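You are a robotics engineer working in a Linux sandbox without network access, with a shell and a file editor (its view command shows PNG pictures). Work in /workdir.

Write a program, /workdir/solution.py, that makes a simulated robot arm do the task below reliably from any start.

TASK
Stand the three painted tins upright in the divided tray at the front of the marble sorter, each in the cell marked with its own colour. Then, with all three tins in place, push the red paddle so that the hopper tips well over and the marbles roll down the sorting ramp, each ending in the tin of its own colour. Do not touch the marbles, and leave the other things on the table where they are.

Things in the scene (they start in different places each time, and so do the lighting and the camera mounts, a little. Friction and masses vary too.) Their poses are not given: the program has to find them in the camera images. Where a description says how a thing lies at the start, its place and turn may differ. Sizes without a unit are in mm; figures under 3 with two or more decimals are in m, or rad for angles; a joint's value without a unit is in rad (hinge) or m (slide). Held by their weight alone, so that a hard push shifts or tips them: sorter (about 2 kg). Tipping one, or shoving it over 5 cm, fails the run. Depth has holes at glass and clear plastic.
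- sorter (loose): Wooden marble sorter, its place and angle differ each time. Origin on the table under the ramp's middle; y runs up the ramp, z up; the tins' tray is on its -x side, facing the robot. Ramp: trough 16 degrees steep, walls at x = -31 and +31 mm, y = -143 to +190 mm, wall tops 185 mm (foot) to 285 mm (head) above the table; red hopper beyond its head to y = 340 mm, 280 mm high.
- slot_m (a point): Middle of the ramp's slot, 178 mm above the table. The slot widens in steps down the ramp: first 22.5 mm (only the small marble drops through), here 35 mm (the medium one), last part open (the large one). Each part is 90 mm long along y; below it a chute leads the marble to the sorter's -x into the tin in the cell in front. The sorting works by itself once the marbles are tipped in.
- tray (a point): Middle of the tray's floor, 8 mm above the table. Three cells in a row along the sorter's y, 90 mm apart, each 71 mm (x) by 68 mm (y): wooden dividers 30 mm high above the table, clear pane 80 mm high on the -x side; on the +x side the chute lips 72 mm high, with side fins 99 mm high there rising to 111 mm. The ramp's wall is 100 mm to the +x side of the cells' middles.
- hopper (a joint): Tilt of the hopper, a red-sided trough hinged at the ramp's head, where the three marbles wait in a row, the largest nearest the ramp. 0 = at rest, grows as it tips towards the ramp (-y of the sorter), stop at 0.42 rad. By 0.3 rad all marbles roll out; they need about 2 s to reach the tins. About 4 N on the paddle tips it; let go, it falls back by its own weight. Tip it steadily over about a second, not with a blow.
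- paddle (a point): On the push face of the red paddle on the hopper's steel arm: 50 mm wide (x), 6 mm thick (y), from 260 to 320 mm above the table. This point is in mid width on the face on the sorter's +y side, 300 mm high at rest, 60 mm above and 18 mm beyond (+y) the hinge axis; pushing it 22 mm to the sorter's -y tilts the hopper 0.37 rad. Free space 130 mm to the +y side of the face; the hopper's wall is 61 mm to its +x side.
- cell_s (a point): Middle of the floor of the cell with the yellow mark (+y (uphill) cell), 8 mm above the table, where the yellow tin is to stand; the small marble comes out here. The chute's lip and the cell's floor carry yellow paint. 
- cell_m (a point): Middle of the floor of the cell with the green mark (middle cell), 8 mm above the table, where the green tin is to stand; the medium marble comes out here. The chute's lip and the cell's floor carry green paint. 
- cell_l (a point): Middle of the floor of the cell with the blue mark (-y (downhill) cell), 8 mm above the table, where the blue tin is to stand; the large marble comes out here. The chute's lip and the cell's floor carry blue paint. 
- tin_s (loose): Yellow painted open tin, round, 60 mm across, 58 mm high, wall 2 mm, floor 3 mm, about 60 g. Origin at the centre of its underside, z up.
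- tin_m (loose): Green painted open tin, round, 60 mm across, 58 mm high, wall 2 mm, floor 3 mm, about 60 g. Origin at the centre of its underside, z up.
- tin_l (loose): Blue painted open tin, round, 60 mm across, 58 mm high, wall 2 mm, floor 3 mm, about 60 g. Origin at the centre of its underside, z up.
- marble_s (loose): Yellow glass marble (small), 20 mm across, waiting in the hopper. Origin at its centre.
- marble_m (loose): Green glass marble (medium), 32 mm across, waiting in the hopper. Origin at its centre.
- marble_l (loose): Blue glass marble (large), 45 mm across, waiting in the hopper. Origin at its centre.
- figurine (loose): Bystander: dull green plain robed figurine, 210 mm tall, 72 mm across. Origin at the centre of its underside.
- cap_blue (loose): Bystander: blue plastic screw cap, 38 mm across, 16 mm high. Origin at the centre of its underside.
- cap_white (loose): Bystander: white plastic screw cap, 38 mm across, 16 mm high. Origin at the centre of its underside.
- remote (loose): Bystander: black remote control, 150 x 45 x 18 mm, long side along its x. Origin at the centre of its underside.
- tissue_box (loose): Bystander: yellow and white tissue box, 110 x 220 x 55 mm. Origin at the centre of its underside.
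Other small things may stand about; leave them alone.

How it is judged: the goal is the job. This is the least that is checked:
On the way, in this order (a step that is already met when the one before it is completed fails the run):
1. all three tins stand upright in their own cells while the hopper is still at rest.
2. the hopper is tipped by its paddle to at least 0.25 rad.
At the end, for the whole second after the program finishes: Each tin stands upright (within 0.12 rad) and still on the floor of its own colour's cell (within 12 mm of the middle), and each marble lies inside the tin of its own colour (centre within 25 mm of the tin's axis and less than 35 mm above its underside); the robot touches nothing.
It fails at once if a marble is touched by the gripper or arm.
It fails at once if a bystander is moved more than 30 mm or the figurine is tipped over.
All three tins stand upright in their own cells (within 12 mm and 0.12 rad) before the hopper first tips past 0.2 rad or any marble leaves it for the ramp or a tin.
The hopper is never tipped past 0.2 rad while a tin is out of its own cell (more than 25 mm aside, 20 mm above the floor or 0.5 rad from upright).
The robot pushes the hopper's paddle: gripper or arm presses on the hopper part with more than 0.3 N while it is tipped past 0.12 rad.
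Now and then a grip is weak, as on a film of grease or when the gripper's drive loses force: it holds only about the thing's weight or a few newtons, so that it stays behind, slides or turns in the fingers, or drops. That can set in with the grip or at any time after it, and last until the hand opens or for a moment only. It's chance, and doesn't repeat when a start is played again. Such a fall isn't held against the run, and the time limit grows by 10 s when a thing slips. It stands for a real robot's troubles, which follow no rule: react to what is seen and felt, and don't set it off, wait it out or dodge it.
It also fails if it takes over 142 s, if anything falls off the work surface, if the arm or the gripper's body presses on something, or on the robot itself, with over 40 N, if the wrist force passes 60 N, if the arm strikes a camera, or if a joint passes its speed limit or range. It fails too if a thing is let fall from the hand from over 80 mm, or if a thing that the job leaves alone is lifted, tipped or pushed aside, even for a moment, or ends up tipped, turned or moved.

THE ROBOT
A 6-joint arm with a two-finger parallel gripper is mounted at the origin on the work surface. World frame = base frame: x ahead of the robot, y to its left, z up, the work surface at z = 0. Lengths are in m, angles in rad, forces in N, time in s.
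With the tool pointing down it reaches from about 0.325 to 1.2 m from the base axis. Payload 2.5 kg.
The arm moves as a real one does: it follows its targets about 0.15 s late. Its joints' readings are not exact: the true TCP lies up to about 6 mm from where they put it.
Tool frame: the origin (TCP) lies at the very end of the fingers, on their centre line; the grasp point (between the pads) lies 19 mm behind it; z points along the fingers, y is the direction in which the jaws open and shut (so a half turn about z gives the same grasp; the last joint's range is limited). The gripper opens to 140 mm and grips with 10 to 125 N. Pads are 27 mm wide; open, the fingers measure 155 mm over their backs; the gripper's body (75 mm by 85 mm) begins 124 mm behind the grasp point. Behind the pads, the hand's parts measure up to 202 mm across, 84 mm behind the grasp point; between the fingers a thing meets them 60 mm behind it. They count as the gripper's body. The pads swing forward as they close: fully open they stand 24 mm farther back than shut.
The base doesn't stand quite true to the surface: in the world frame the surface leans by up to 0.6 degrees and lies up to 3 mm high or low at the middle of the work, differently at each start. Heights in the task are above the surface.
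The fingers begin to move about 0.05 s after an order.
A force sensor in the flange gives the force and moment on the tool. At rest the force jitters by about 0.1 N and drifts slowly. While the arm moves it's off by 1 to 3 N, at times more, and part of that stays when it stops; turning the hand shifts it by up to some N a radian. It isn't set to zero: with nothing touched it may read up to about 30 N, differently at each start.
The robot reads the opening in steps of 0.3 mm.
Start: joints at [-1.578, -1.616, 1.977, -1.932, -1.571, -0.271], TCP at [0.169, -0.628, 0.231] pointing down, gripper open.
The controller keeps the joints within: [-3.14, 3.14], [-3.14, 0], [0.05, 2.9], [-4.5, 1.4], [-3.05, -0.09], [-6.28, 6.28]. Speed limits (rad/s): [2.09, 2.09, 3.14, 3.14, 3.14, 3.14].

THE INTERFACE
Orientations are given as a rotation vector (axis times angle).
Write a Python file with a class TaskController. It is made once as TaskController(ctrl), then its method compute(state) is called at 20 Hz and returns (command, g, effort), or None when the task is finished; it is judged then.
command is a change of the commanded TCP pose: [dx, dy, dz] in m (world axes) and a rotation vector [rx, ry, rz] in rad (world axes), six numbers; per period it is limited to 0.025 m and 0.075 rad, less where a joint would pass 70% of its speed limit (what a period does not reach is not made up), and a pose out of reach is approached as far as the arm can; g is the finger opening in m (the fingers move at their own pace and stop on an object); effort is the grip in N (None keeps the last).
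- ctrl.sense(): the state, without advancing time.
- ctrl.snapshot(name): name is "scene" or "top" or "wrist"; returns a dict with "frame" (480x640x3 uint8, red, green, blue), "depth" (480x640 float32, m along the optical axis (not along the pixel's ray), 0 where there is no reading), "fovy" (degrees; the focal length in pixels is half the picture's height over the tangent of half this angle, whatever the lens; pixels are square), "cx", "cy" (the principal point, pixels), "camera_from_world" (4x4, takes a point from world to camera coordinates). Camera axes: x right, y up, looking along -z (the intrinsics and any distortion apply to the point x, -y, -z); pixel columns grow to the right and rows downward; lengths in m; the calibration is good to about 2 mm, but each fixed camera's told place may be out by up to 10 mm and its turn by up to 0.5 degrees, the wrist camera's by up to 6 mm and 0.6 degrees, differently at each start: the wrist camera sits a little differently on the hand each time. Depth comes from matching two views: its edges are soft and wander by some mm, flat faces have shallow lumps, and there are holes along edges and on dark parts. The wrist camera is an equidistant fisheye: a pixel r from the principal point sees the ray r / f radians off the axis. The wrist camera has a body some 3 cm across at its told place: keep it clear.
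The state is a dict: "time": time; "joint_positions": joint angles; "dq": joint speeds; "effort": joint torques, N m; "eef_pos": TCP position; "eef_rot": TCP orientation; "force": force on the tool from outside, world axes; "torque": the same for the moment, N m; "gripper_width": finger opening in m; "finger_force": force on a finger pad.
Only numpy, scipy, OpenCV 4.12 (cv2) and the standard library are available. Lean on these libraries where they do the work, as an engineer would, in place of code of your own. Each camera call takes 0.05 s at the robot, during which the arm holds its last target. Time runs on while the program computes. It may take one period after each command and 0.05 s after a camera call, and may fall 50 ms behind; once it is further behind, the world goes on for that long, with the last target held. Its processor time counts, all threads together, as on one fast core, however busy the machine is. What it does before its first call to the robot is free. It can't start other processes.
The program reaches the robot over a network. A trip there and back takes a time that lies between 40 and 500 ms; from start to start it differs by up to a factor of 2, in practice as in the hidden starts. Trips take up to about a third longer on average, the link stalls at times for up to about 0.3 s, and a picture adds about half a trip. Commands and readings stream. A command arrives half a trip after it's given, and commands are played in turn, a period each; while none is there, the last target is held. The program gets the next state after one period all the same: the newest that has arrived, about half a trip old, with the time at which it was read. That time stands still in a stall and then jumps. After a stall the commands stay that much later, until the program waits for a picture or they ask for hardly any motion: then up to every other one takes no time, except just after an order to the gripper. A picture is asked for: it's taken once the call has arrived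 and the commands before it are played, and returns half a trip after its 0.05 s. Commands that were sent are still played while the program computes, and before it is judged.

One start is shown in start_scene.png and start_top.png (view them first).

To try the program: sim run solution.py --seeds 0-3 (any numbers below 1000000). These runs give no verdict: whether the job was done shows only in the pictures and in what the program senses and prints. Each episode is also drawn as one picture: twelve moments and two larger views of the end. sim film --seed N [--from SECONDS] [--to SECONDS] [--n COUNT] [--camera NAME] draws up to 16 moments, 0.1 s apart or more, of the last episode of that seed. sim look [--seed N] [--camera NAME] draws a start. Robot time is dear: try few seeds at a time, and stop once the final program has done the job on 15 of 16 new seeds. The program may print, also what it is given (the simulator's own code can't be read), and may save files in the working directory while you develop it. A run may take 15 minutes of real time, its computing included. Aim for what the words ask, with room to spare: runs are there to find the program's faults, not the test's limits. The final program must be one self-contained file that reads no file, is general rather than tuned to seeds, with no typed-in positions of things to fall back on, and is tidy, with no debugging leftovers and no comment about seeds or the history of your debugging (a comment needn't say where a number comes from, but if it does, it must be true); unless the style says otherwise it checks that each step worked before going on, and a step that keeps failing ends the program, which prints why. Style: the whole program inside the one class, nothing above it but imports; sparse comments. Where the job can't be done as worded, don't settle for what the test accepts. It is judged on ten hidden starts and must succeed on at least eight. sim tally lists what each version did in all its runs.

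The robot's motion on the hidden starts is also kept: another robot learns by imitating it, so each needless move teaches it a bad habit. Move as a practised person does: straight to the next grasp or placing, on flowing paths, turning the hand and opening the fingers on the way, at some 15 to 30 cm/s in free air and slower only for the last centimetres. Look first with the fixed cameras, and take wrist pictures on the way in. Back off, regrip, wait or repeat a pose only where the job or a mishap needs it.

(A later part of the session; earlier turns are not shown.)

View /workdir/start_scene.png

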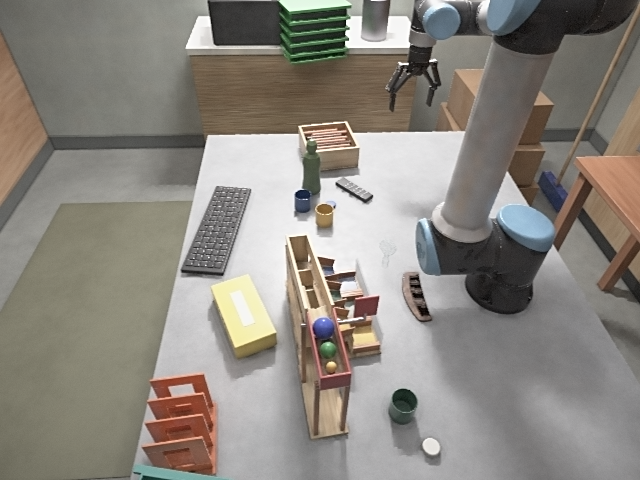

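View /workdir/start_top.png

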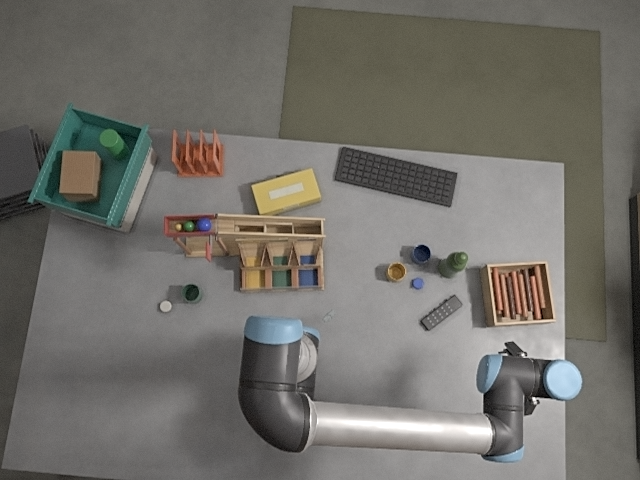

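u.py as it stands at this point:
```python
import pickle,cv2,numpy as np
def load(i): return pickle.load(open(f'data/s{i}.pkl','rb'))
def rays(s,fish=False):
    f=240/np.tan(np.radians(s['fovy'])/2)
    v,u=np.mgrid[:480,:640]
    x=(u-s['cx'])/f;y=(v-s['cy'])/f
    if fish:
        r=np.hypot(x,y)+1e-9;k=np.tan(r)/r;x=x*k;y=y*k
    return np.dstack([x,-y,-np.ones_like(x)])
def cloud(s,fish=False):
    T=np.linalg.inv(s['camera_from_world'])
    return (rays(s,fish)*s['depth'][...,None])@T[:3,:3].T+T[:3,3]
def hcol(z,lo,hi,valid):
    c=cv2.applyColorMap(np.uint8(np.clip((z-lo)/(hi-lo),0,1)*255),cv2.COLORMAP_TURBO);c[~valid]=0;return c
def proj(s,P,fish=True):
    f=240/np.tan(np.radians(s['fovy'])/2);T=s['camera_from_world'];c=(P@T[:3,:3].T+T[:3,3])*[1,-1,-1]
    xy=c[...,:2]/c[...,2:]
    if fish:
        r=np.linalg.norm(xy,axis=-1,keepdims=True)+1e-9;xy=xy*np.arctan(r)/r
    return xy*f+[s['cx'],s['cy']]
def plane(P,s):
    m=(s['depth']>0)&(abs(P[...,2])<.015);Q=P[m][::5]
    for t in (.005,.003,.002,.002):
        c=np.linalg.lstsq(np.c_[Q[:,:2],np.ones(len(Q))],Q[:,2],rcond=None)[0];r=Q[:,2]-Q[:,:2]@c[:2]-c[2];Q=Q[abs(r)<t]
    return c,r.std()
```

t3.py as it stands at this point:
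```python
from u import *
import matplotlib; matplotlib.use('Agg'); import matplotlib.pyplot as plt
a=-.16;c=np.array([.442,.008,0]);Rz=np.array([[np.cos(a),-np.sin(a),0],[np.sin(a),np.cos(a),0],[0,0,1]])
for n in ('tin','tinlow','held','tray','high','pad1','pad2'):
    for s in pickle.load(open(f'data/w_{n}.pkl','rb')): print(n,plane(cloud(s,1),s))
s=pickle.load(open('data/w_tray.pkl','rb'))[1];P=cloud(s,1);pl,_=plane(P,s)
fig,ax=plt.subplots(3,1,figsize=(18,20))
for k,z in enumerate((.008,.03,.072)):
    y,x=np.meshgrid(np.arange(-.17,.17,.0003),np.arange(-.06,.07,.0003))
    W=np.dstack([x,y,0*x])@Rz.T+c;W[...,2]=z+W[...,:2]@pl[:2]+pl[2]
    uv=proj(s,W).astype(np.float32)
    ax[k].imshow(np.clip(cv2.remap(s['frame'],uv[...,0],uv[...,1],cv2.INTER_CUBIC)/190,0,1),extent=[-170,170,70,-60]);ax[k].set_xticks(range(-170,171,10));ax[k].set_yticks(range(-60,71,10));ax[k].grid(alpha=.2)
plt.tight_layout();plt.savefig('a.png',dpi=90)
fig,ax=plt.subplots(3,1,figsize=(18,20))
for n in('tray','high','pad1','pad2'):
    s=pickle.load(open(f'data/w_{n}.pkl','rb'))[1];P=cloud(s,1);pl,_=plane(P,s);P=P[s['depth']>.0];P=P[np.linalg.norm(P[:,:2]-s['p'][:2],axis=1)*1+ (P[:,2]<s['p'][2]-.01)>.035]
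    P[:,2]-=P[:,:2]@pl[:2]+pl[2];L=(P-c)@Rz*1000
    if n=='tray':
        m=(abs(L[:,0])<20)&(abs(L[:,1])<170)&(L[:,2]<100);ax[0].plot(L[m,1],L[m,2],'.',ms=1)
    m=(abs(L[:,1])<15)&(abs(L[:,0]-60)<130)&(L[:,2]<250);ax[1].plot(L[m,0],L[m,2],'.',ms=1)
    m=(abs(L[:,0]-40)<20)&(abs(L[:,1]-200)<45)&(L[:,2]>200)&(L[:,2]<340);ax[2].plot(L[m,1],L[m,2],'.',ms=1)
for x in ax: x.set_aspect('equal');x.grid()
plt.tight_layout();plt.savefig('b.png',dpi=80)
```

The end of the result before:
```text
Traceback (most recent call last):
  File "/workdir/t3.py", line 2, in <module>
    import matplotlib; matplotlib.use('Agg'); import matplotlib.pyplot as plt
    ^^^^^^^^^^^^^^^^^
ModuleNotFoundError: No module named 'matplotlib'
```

```bash
cd /workdir; cat >> u.py <<'E'
def grid(im,x0,y0,k,step=10):
    o=im.copy();H,W=im.shape[:2]
    for x in range(int(np.ceil(x0/step))*step,int(x0+W/k),step):
        cv2.line(o,(int((x-x0)*k),0),(int((x-x0)*k),H),(255,255,255));cv2.putText(im,str(x),(int((x-x0)*k)-10,10),0,.35,(0,255,255))
    for y in range(int(np.ceil(y0/step))*step,int(y0+H/k),step):
        cv2.line(o,(0,int((y-y0)*k)),(W,int((y-y0)*k)),(255,255,255));cv2.putText(im,str(y),(0,int((y-y0)*k)+3),0,.35,(0,255,255))
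    return cv2.addWeighted(im,.85,o,.15,0)
E
cat > t3.py <<'E'
from u import *
a=-.16;c=np.array([.442,.008,0]);Rz=np.array([[np.cos(a),-np.sin(a),0],[np.sin(a),np.cos(a),0],[0,0,1]])
for n in ('tin','tinlow','held','tray','high','pad1','pad2'):
    for s in pickle.load(open(f'data/w_{n}.pkl','rb')): print(n,plane(cloud(s,1),s))
s=pickle.load(open('data/w_tray.pkl','rb'))[1];P=cloud(s,1);pl,_=plane(P,s)
o=[]
for k,z in enumerate((.008,.03,.072)):
    y,x=np.meshgrid(np.arange(-.17,.17,.0002),np.arange(-.06,.06,.0002))
    W=np.dstack([x,y,0*x])@Rz.T+c;W[...,2]=z+W[...,:2]@pl[:2]+pl[2]
    uv=proj(s,W).astype(np.float32)
    o.append(grid(cv2.convertScaleAbs(cv2.remap(s['frame'],uv[...,0],uv[...,1],cv2.INTER_CUBIC)[...,::-1],alpha=1.3),-170,-60,5))
cv2.imwrite('a.png',np.vstack(o))
A=np.zeros((300,1700,3),np.uint8);B=np.zeros((1100,1000,3),np.uint8);C=np.zeros((1100,700,3),np.uint8)
def pl_(I,x,y,x0,y0,col):
    u=np.int32((x-x0)*5);v=np.int32((y-y0)*5);m=(u>=0)&(v>=0)&(u<I.shape[1])&(v<I.shape[0]);I[v[m],u[m]]=col
for n,col in zip(('tray','high','pad1','pad2'),((255,255,255),(0,255,0),(0,128,255),(255,128,0))):
    s=pickle.load(open(f'data/w_{n}.pkl','rb'))[1];P=cloud(s,1);pl,_=plane(P,s);P=P[s['depth']>.0]
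    P[:,2]-=P[:,:2]@pl[:2]+pl[2];L=(P-c)@Rz*1000
    if n=='tray':
        m=(abs(L[:,0])<20);pl_(A,L[m,1],L[m,2],-170,-10,col)
    m=(abs(L[:,1])<15);pl_(B,L[m,0],L[m,2],-60,-10,col)
    m=(abs(L[:,0]-40)<20);pl_(C,L[m,1],L[m,2],140,130,col)
cv2.imwrite('b.png',np.vstack([grid(A,-170,-10,5),np.hstack([grid(B,-60,-10,5),grid(C,140,130,5)])]))
E
python3 t3.py
```

View /workdir/a.png

View /workdir/b.png

```text
tin (array([-0.0044305 , -0.00059585,  0.0032757 ]), np.float64(0.0007738429473134829))
tin (array([-0.00447263, -0.00070487,  0.00326618]), np.float64(0.0007736260428194298))
tinlow (array([-0.00437036, -0.00067724,  0.00338664]), np.float64(0.0007175601838482012))
tinlow (array([-0.00458234, -0.00059237,  0.00347532]), np.float64(0.0007115293168197935))
held (array([-0.00539928, -0.00607269,  0.0070589 ]), np.float64(0.0008042305173305841))
held (array([-0.00519435, -0.00614515,  0.00708396]), np.float64(0.0008027234504100079))
tray (array([-0.00560157, -0.0047024 ,  0.00610353]), np.float64(0.0008033507479455643))
tray (array([-0.0055879 , -0.00485244,  0.0061475 ]), np.float64(0.00080357951819186))
high (array([-0.00586991, -0.00485537,  0.00628345]), np.float64(0.0009475126555571563))
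high (array([-0.00547814, -0.00482564,  0.00617092]), np.float64(0.0009485618556449971))
pad1 (array([-0.0040772 , -0.00798224,  0.0091807 ]), np.float64(0.0009510842540958356))
pad1 (array([-0.00396545, -0.00804707,  0.00932012]), np.float64(0.0009498708388251944))
pad2 (array([-0.00392334, -0.00799058,  0.00923078]), np.float64(0.0009213017329462494))
pad2 (array([-0.00389555, -0.0079998 ,  0.00926329]), np.float64(0.0009126199118905224))
```

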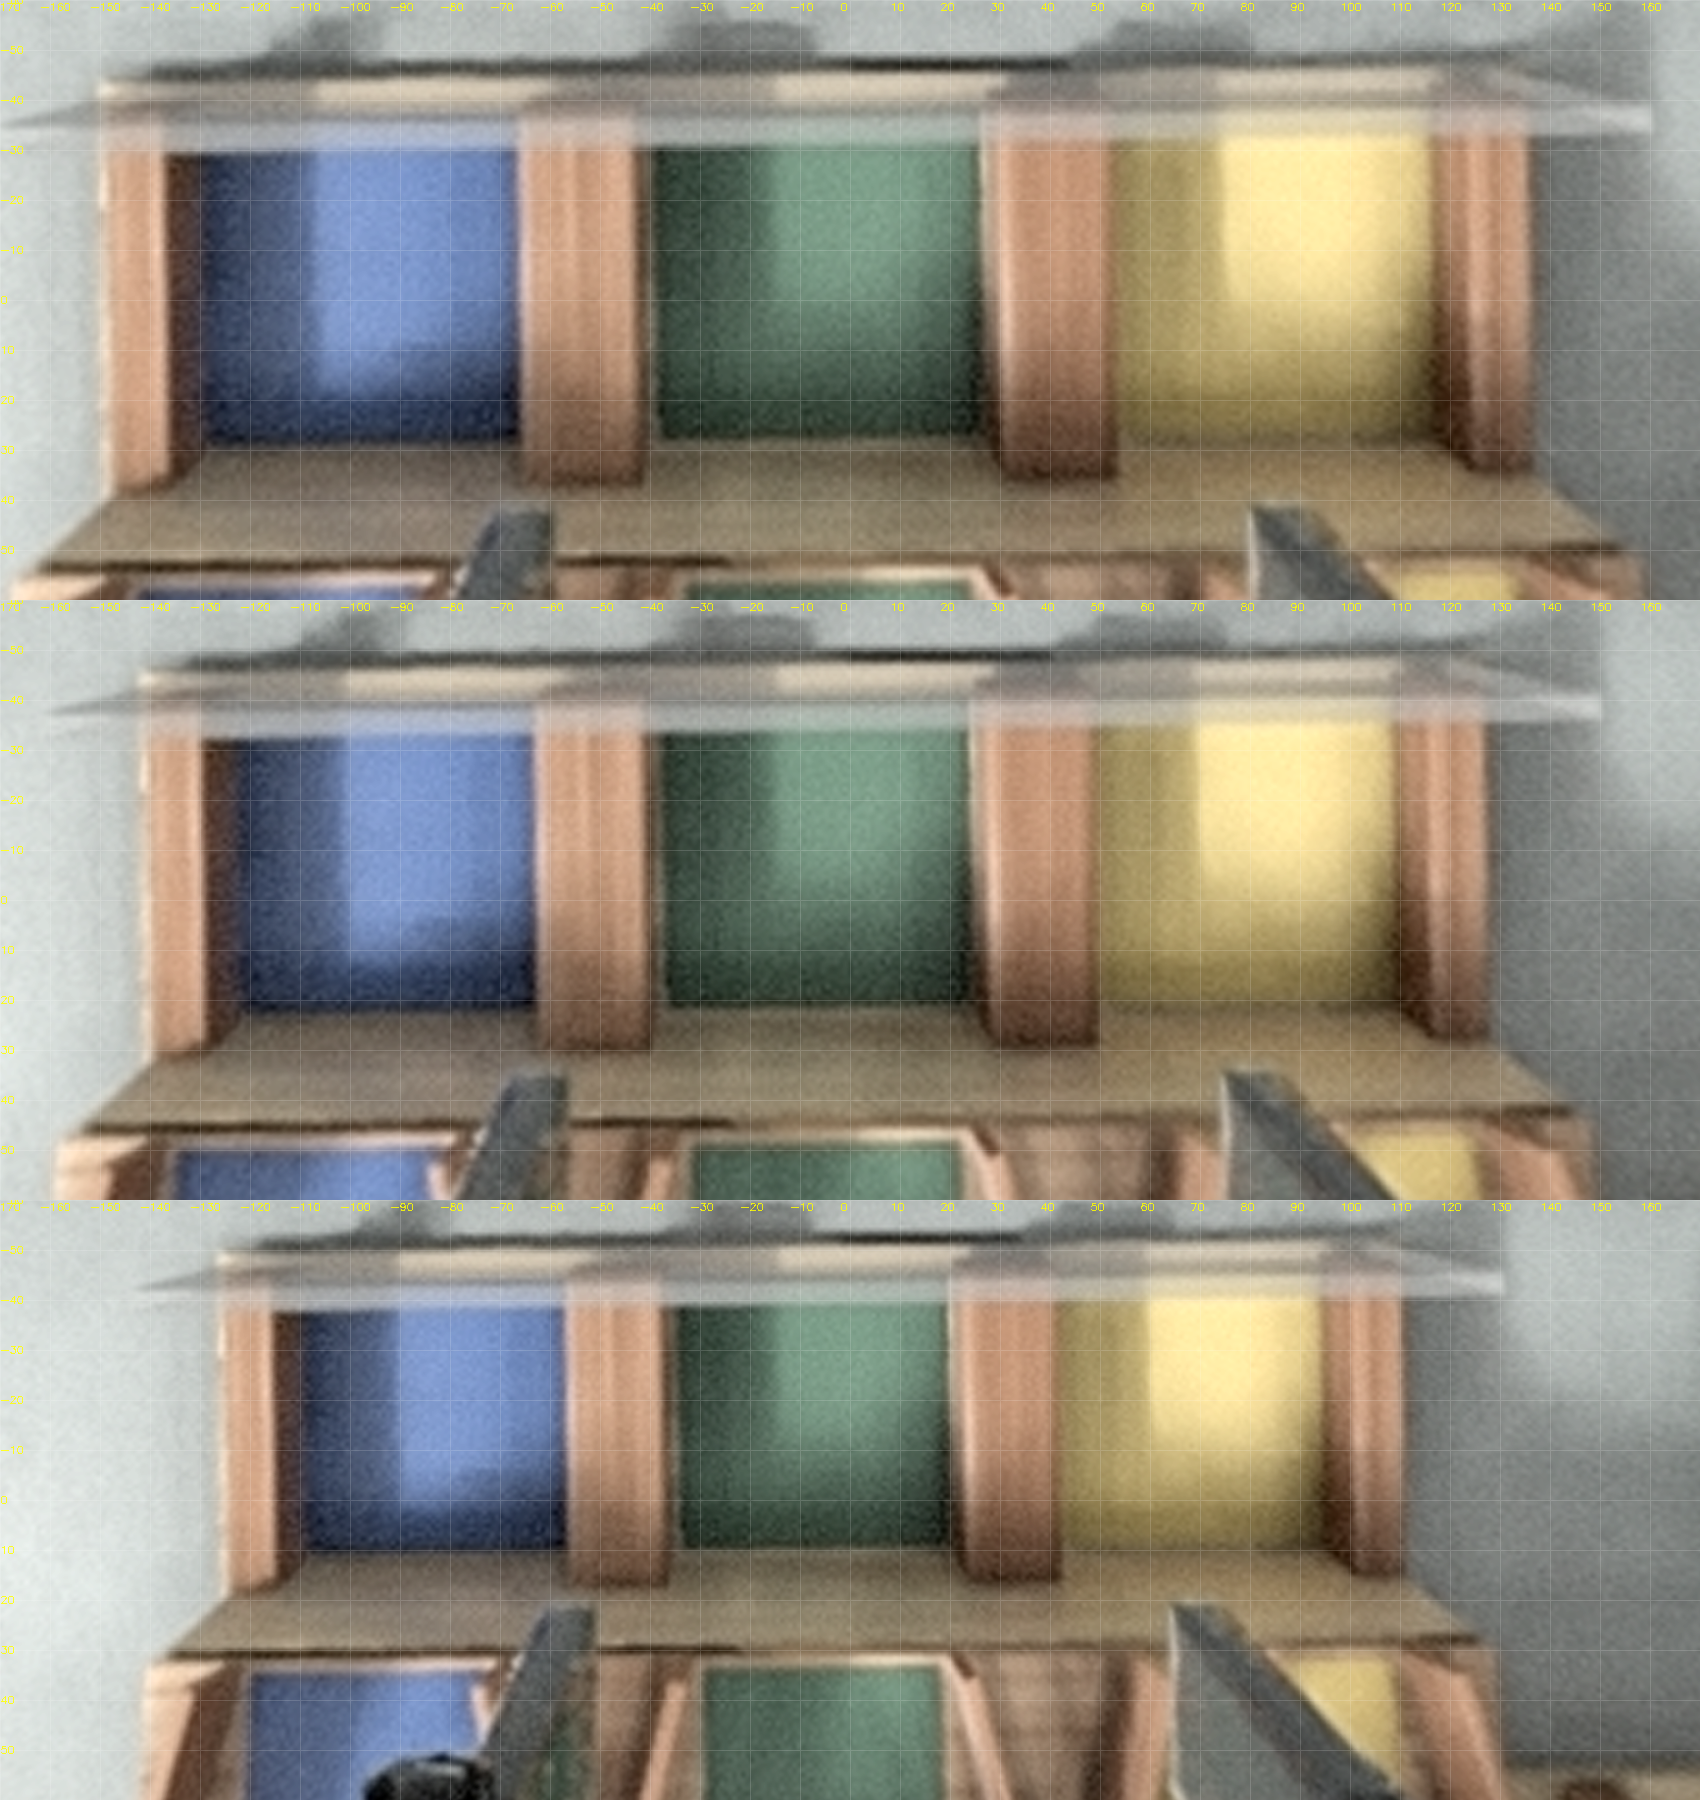

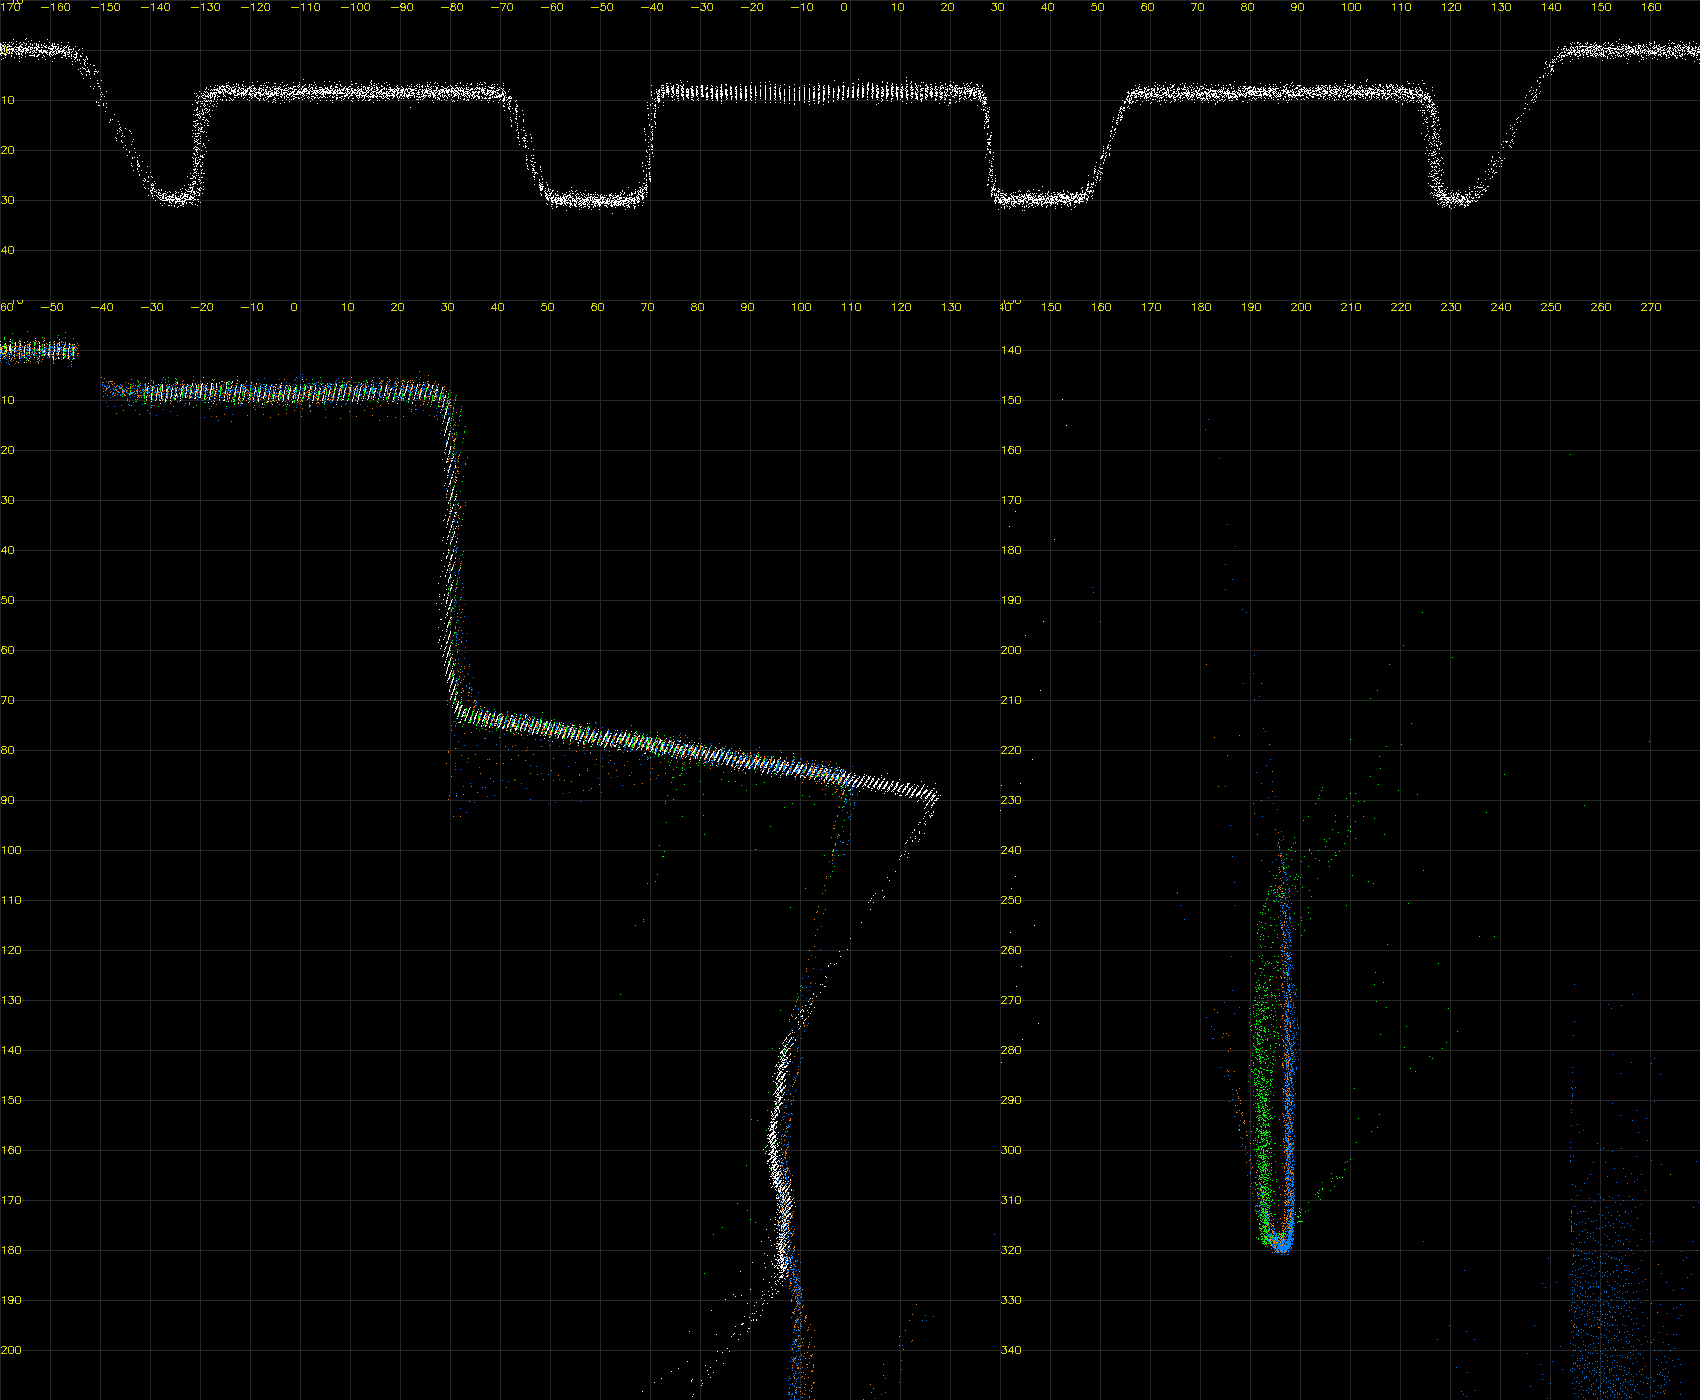

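```bash
cd /workdir; python3 -c "
import pickle,numpy as np
L=pickle.load(open('data/log.pkl','rb'))
last=.14;k=0
for i,(s,p,g) in enumerate(L):
    if g!=last:k=22;print()
    last=g
    if k>0:
        k-=1;print(i,round(s['time'],2),g,round(s['gripper_width'],4),round(s['finger_force'],1),s['force'].round(1),(s['eef_pos']-p).round(4))
"; sim tally
```

View /workdir/pics/film_15_0.png

```text

0 0.0 0.09 0.14 0.0 [ 3.2  5.7 -9.5] [-0.0001 -0.0001  0.0001]
1 0.0 0.09 0.14 0.0 [ 3.2  5.7 -9.5] [-0.0005 -0.0005  0.0002]
2 0.0 0.09 0.14 0.0 [ 3.2  5.7 -9.5] [-0.0011 -0.0012  0.0005]
3 0.0 0.09 0.14 0.0 [ 3.2  5.7 -9.5] [-0.002  -0.002   0.0009]
4 0.0 0.09 0.14 0.0 [ 3.2  5.7 -9.5] [-0.0031 -0.0032  0.0014]
5 0.07 0.09 0.14 0.0 [ 3.2  5.8 -9.6] [-0.0044 -0.0045  0.002 ]
6 0.11 0.09 0.14 0.0 [ 3.2  5.8 -9.5] [-0.0059 -0.0061  0.0027]
7 0.16 0.09 0.14 0.0 [ 3.1  5.8 -9.7] [-0.0076 -0.0079  0.0036]
8 0.2 0.09 0.14 0.0 [ 2.9  5.6 -9.8] [-0.0095 -0.0099  0.0044]
9 0.25 0.09 0.14 0.0 [ 3.1  5.4 -9.5] [-0.0117 -0.012   0.0054]
10 0.31 0.09 0.128 0.0 [ 3.2  5.3 -9.8] [-0.0139 -0.0144  0.0065]
11 0.35 0.09 0.1176 0.0 [ 3.1  5.7 -9.5] [-0.0163 -0.0168  0.0076]
12 0.42 0.09 0.1011 0.0 [ 2.7  5.1 -9.7] [-0.0186 -0.0192  0.0086]
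13 0.47 0.09 0.0908 0.0 [  2.3   5.2 -10. ] [-0.0209 -0.0216  0.0097]
14 0.5 0.09 0.0901 0.0 [ 2.9  5.1 -9.7] [-0.0234 -0.0241  0.0108]
15 0.54 0.09 0.0901 0.0 [ 2.5  5.1 -9.9] [-0.0258 -0.0266  0.012 ]
16 0.61 0.09 0.0901 0.0 [ 3.1  5.2 -9.3] [-0.0276 -0.0285  0.0128]
17 0.67 0.09 0.0901 0.0 [ 2.8  5.5 -9.2] [-0.0294 -0.0304  0.0136]
18 0.7 0.09 0.0901 0.0 [ 2.4  5.3 -9.7] [-0.032  -0.0329  0.0148]
19 0.75 0.09 0.0901 0.0 [ 2.9  5.2 -9.1] [-0.0339 -0.0349  0.0157]
20 0.81 0.09 0.0901 0.0 [ 3.1  4.8 -9.3] [-0.0354 -0.0365  0.0164]
21 0.84 0.09 0.0901 0.0 [ 3.5  4.7 -9.4] [-0.0379 -0.0391  0.0176]

118 7.68 0.0 0.0901 0.0 [ 9.  -8.3 -9.1] [ 0.  0. -0.]
119 8.37 0.0 0.0901 0.0 [ 9.2 -8.2 -9.4] [ 0. -0.  0.]
120 8.42 0.0 0.0901 0.0 [ 9.3 -8.1 -9.3] [ 0. -0.  0.]
121 8.47 0.0 0.0901 0.0 [ 9.2 -8.2 -9. ] [ 0. -0.  0.]
122 8.53 0.0 0.0901 0.0 [ 8.9 -8.2 -9.2] [ 0. -0.  0.]
123 8.57 0.0 0.0901 0.0 [ 9.1 -8.3 -9.2] [ 0. -0.  0.]
124 8.62 0.0 0.0901 0.0 [ 9.3 -8.3 -9.3] [ 0. -0.  0.]
125 8.67 0.0 0.0901 0.0 [ 9.1 -8.4 -9.3] [ 0. -0.  0.]
126 8.72 0.0 0.0901 0.0 [ 9.2 -8.2 -9.1] [0. 0. 0.]
127 8.75 0.0 0.0901 0.0 [ 9.  -8.2 -9.4] [ 0. -0.  0.]
128 8.82 0.0 0.074 0.0 [ 9.1 -8.2 -9.4] [ 0. -0.  0.]
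129 8.88 0.0 0.0616 2.1 [  8.1 -12.1  -7.9] [ 0. -0.  0.]
130 8.92 0.0 0.0588 39.9 [ 8.6 -7.9 -3.3] [ 0.0003 -0.0004  0.0004]
131 8.96 0.0 0.0588 39.9 [ 9.2 -8.1 -3. ] [ 0.0003 -0.0004  0.0004]
132 9.03 0.0 0.0588 39.9 [ 8.9 -8.1 -3. ] [ 0.0003 -0.0004  0.0004]
133 9.07 0.0 0.0588 39.9 [ 8.9 -8.2 -3.2] [ 0.0003 -0.0004  0.0004]
134 9.12 0.0 0.0588 39.9 [ 8.9 -8.2 -3.2] [ 0.0002 -0.0004  0.0004]
135 9.18 0.0 0.0588 39.9 [ 8.8 -8.1 -2.8] [ 0.0002 -0.0004  0.0004]
136 9.22 0.0 0.0588 39.9 [ 8.8 -8.3 -2.9] [ 0.0002 -0.0004  0.0004]
137 9.26 0.0 0.0588 39.9 [ 8.7 -8.2 -3. ] [ 0.0002 -0.0004  0.0004]
138 9.31 0.0 0.0588 39.9 [ 8.9 -8.3 -2.9] [ 0.0003 -0.0004 -0.001 ]
139 9.37 0.0 0.0588 39.9 [ 9.1 -8.2 -3.2] [ 0.0003 -0.0004 -0.0051]

316 19.51 0.08 0.0588 40.2 [ 9.2 -8.6 -9.7] [0.     0.     0.0263]
317 19.56 0.08 0.0588 40.2 [ 9.7 -8.2 -9.6] [-0.      0.      0.0223]
318 19.6 0.08 0.0588 40.2 [  9.3  -7.9 -10.1] [-0.      0.      0.0192]
319 19.66 0.08 0.0588 40.2 [ 8.2 -7.5 -9.6] [-0.      0.      0.0152]
320 19.71 0.08 0.0588 40.2 [ 8.7 -8.6 -9.6] [-0.      0.0001  0.0121]
321 19.76 0.08 0.0588 40.2 [  8.8  -8.5 -10.1] [-0.      0.0001  0.0092]
322 19.81 0.08 0.0588 40.2 [  9.1  -8.6 -10.2] [-0.      0.0001  0.0067]
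323 19.85 0.08 0.0588 40.2 [  8.5  -8.7 -10.3] [-0.0001  0.0001  0.0049]
324 19.9 0.08 0.0588 40.2 [ 8.5 -8.4 -9.9] [-0.0001  0.0001  0.0032]
325 19.96 0.08 0.0588 40.2 [ 8.8 -8.3 -9.5] [-0.0001  0.0001  0.0017]
326 19.98 0.08 0.0595 24.0 [ 8.7 -8.6 -9.5] [-0.0001  0.0001  0.0012]
327 20.06 0.08 0.0771 0.0 [ 9.2 -8.1 -8.8] [-0.      0.0001  0.0004]
328 20.1 0.08 0.0798 0.0 [ 8.8 -8.  -8.8] [-0.      0.      0.0003]
329 20.17 0.08 0.0802 0.0 [ 8.9 -7.9 -8.8] [-0.      0.      0.0001]
330 20.22 0.08 0.0802 0.0 [ 8.8 -7.9 -8.8] [0.     0.     0.0001]
331 20.23 0.08 0.0802 0.0 [ 9.1 -8.1 -9. ] [ 0.      0.     -0.0014]
332 20.31 0.08 0.0802 0.0 [ 8.7 -7.7 -8.9] [ 0.     -0.     -0.0054]
333 20.37 0.08 0.0802 0.0 [ 8.9 -8.1 -8.7] [ 0.      0.     -0.0116]
334 20.41 0.08 0.0802 0.0 [ 8.7 -7.7 -8.8] [ 0.      0.     -0.0197]
335 20.44 0.08 0.0802 0.0 [ 9.2 -7.8 -9. ] [ 0.     -0.     -0.0292]
336 20.51 0.08 0.0802 0.0 [ 9.1 -7.9 -9. ] [ 0.     -0.     -0.0398]
337 20.57 0.08 0.0802 0.0 [ 8.9 -8.  -9. ] [ 0.     -0.     -0.0512]

402 24.45 0.0 0.0802 0.0 [  9.4  -9.1 -10.3] [ 0.     -0.     -0.0009]
403 25.14 0.0 0.0802 0.0 [  9.2  -9.2 -10.1] [ 0.     -0.     -0.0035]
404 25.19 0.0 0.0802 0.0 [  9.3  -8.8 -10.2] [ 0.     -0.     -0.0077]
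405 25.25 0.0 0.0802 0.0 [  9.3  -9.1 -10.2] [ 0.     -0.     -0.0134]
406 25.27 0.0 0.0802 0.0 [  9.2  -8.9 -10. ] [ 0.     -0.     -0.0203]
407 25.34 0.0 0.0802 0.0 [  9.2  -8.8 -10.1] [-0.     -0.     -0.0284]
408 25.39 0.0 0.0802 0.0 [  9.2  -9.  -10.2] [ 0.     -0.     -0.0375]
409 25.44 0.0 0.0802 0.0 [  9.1  -8.9 -10.2] [ 0.     -0.     -0.0474]
410 25.5 0.0 0.0802 0.0 [  9.1  -8.7 -10.2] [ 0.     -0.     -0.0581]
411 25.54 0.0 0.0777 0.0 [  9.2  -9.  -10.3] [-0.     -0.     -0.0692]
412 25.6 0.0 0.064 0.0 [  9.4  -9.3 -10.9] [-0.0001  0.     -0.0805]
413 25.65 0.0 0.0513 0.0 [  9.2  -8.8 -10.9] [-0.0001  0.0001 -0.0911]
414 25.69 0.0 0.0409 0.0 [ 8.5 -8.7 -9.9] [-1.000e-04  0.000e+00 -1.014e-01]
415 25.73 0.0 0.0306 0.0 [  8.4  -8.1 -10. ] [-1.000e-04  0.000e+00 -1.111e-01]
416 25.79 0.0 0.0158 0.0 [  8.7  -8.4 -11.1] [-0.0002  0.     -0.1182]
417 25.83 0.0 0.0055 0.0 [  9.2  -8.6 -10.5] [-0.0002  0.     -0.1253]
418 25.89 0.0 0.0 0.0 [  8.8  -8.1 -10.8] [-1.000e-04  0.000e+00 -1.285e-01]
419 25.95 0.0 0.0 0.0 [ 9.4 -8.8 -9.9] [ 0.     -0.     -0.1297]
420 25.99 0.0 0.0 0.0 [  7.9  -8.4 -10. ] [ 1.00e-04 -0.00e+00 -1.32e-01]
421 26.04 0.0 0.0 0.0 [  8.6  -9.1 -10.1] [ 1.000e-04 -1.000e-04 -1.312e-01]
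422 26.09 0.0 0.0 0.0 [  8.8  -9.5 -10.4] [ 2.000e-04 -1.000e-04 -1.287e-01]
423 26.15 0.0 0.0 0.0 [  9.  -9. -10.] [ 3.000e-04 -1.000e-04 -1.227e-01]
version 1, grab.py: 2 runs, on seeds 0-1; peak wrist force 0 N, highest fall 0 mm, largest shift of a thing to be left alone 0 mm
version 2, grab.py: 12 runs, on seeds 0-11; peak wrist force 0 N, highest fall 0 mm, largest shift of a thing to be left alone 0 mm
version 3, ex.py: 1 runs, on seeds 0; peak wrist force 10 N, highest fall 1 mm, largest shift of a thing to be left alone 0 mm
The program as it stands hasn't run.
```

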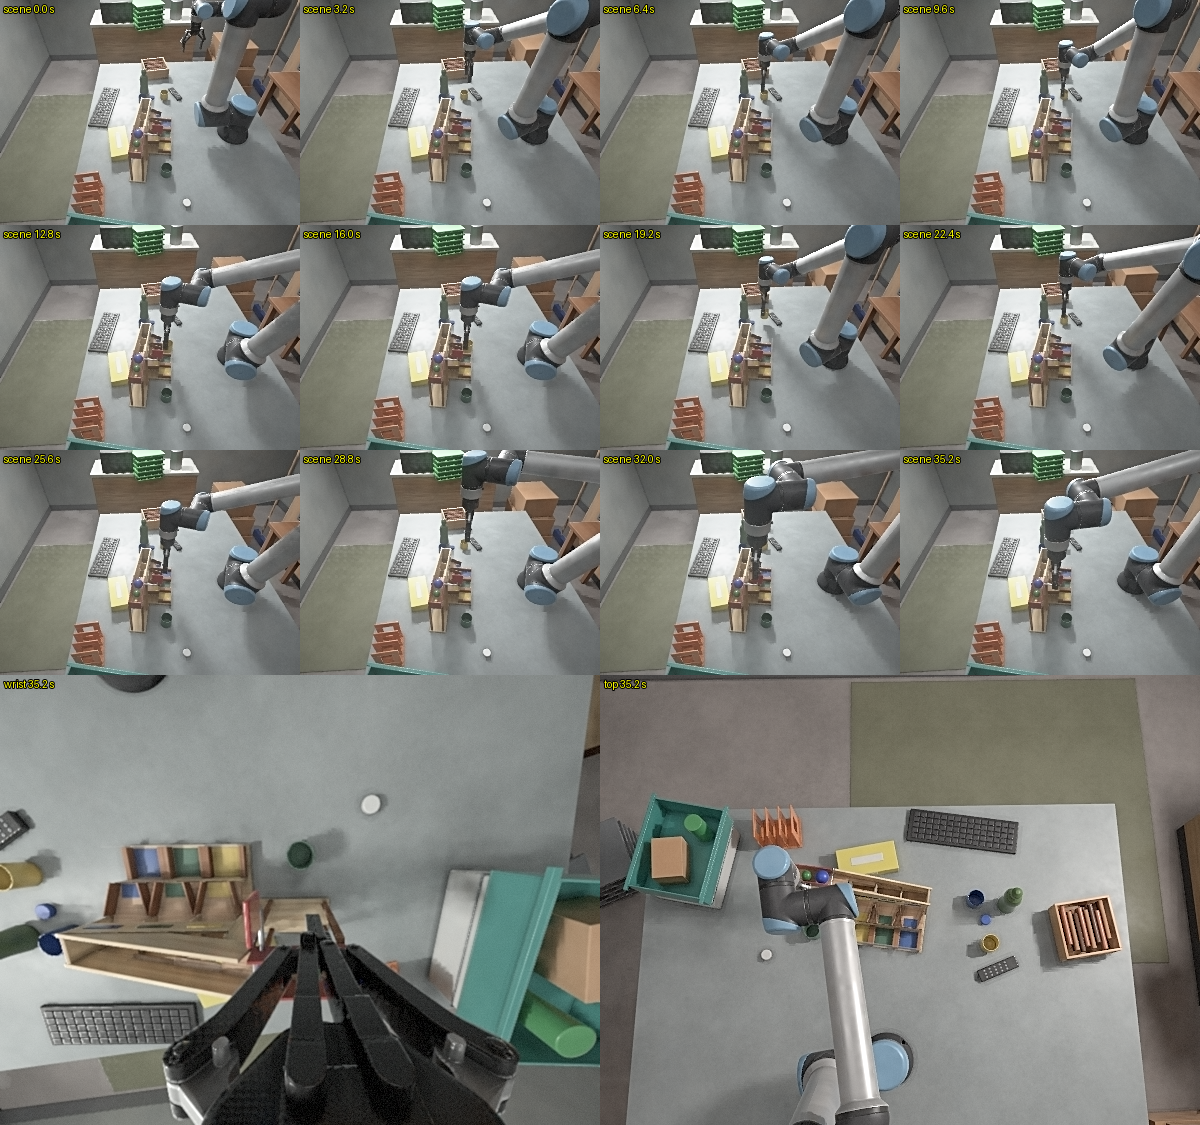

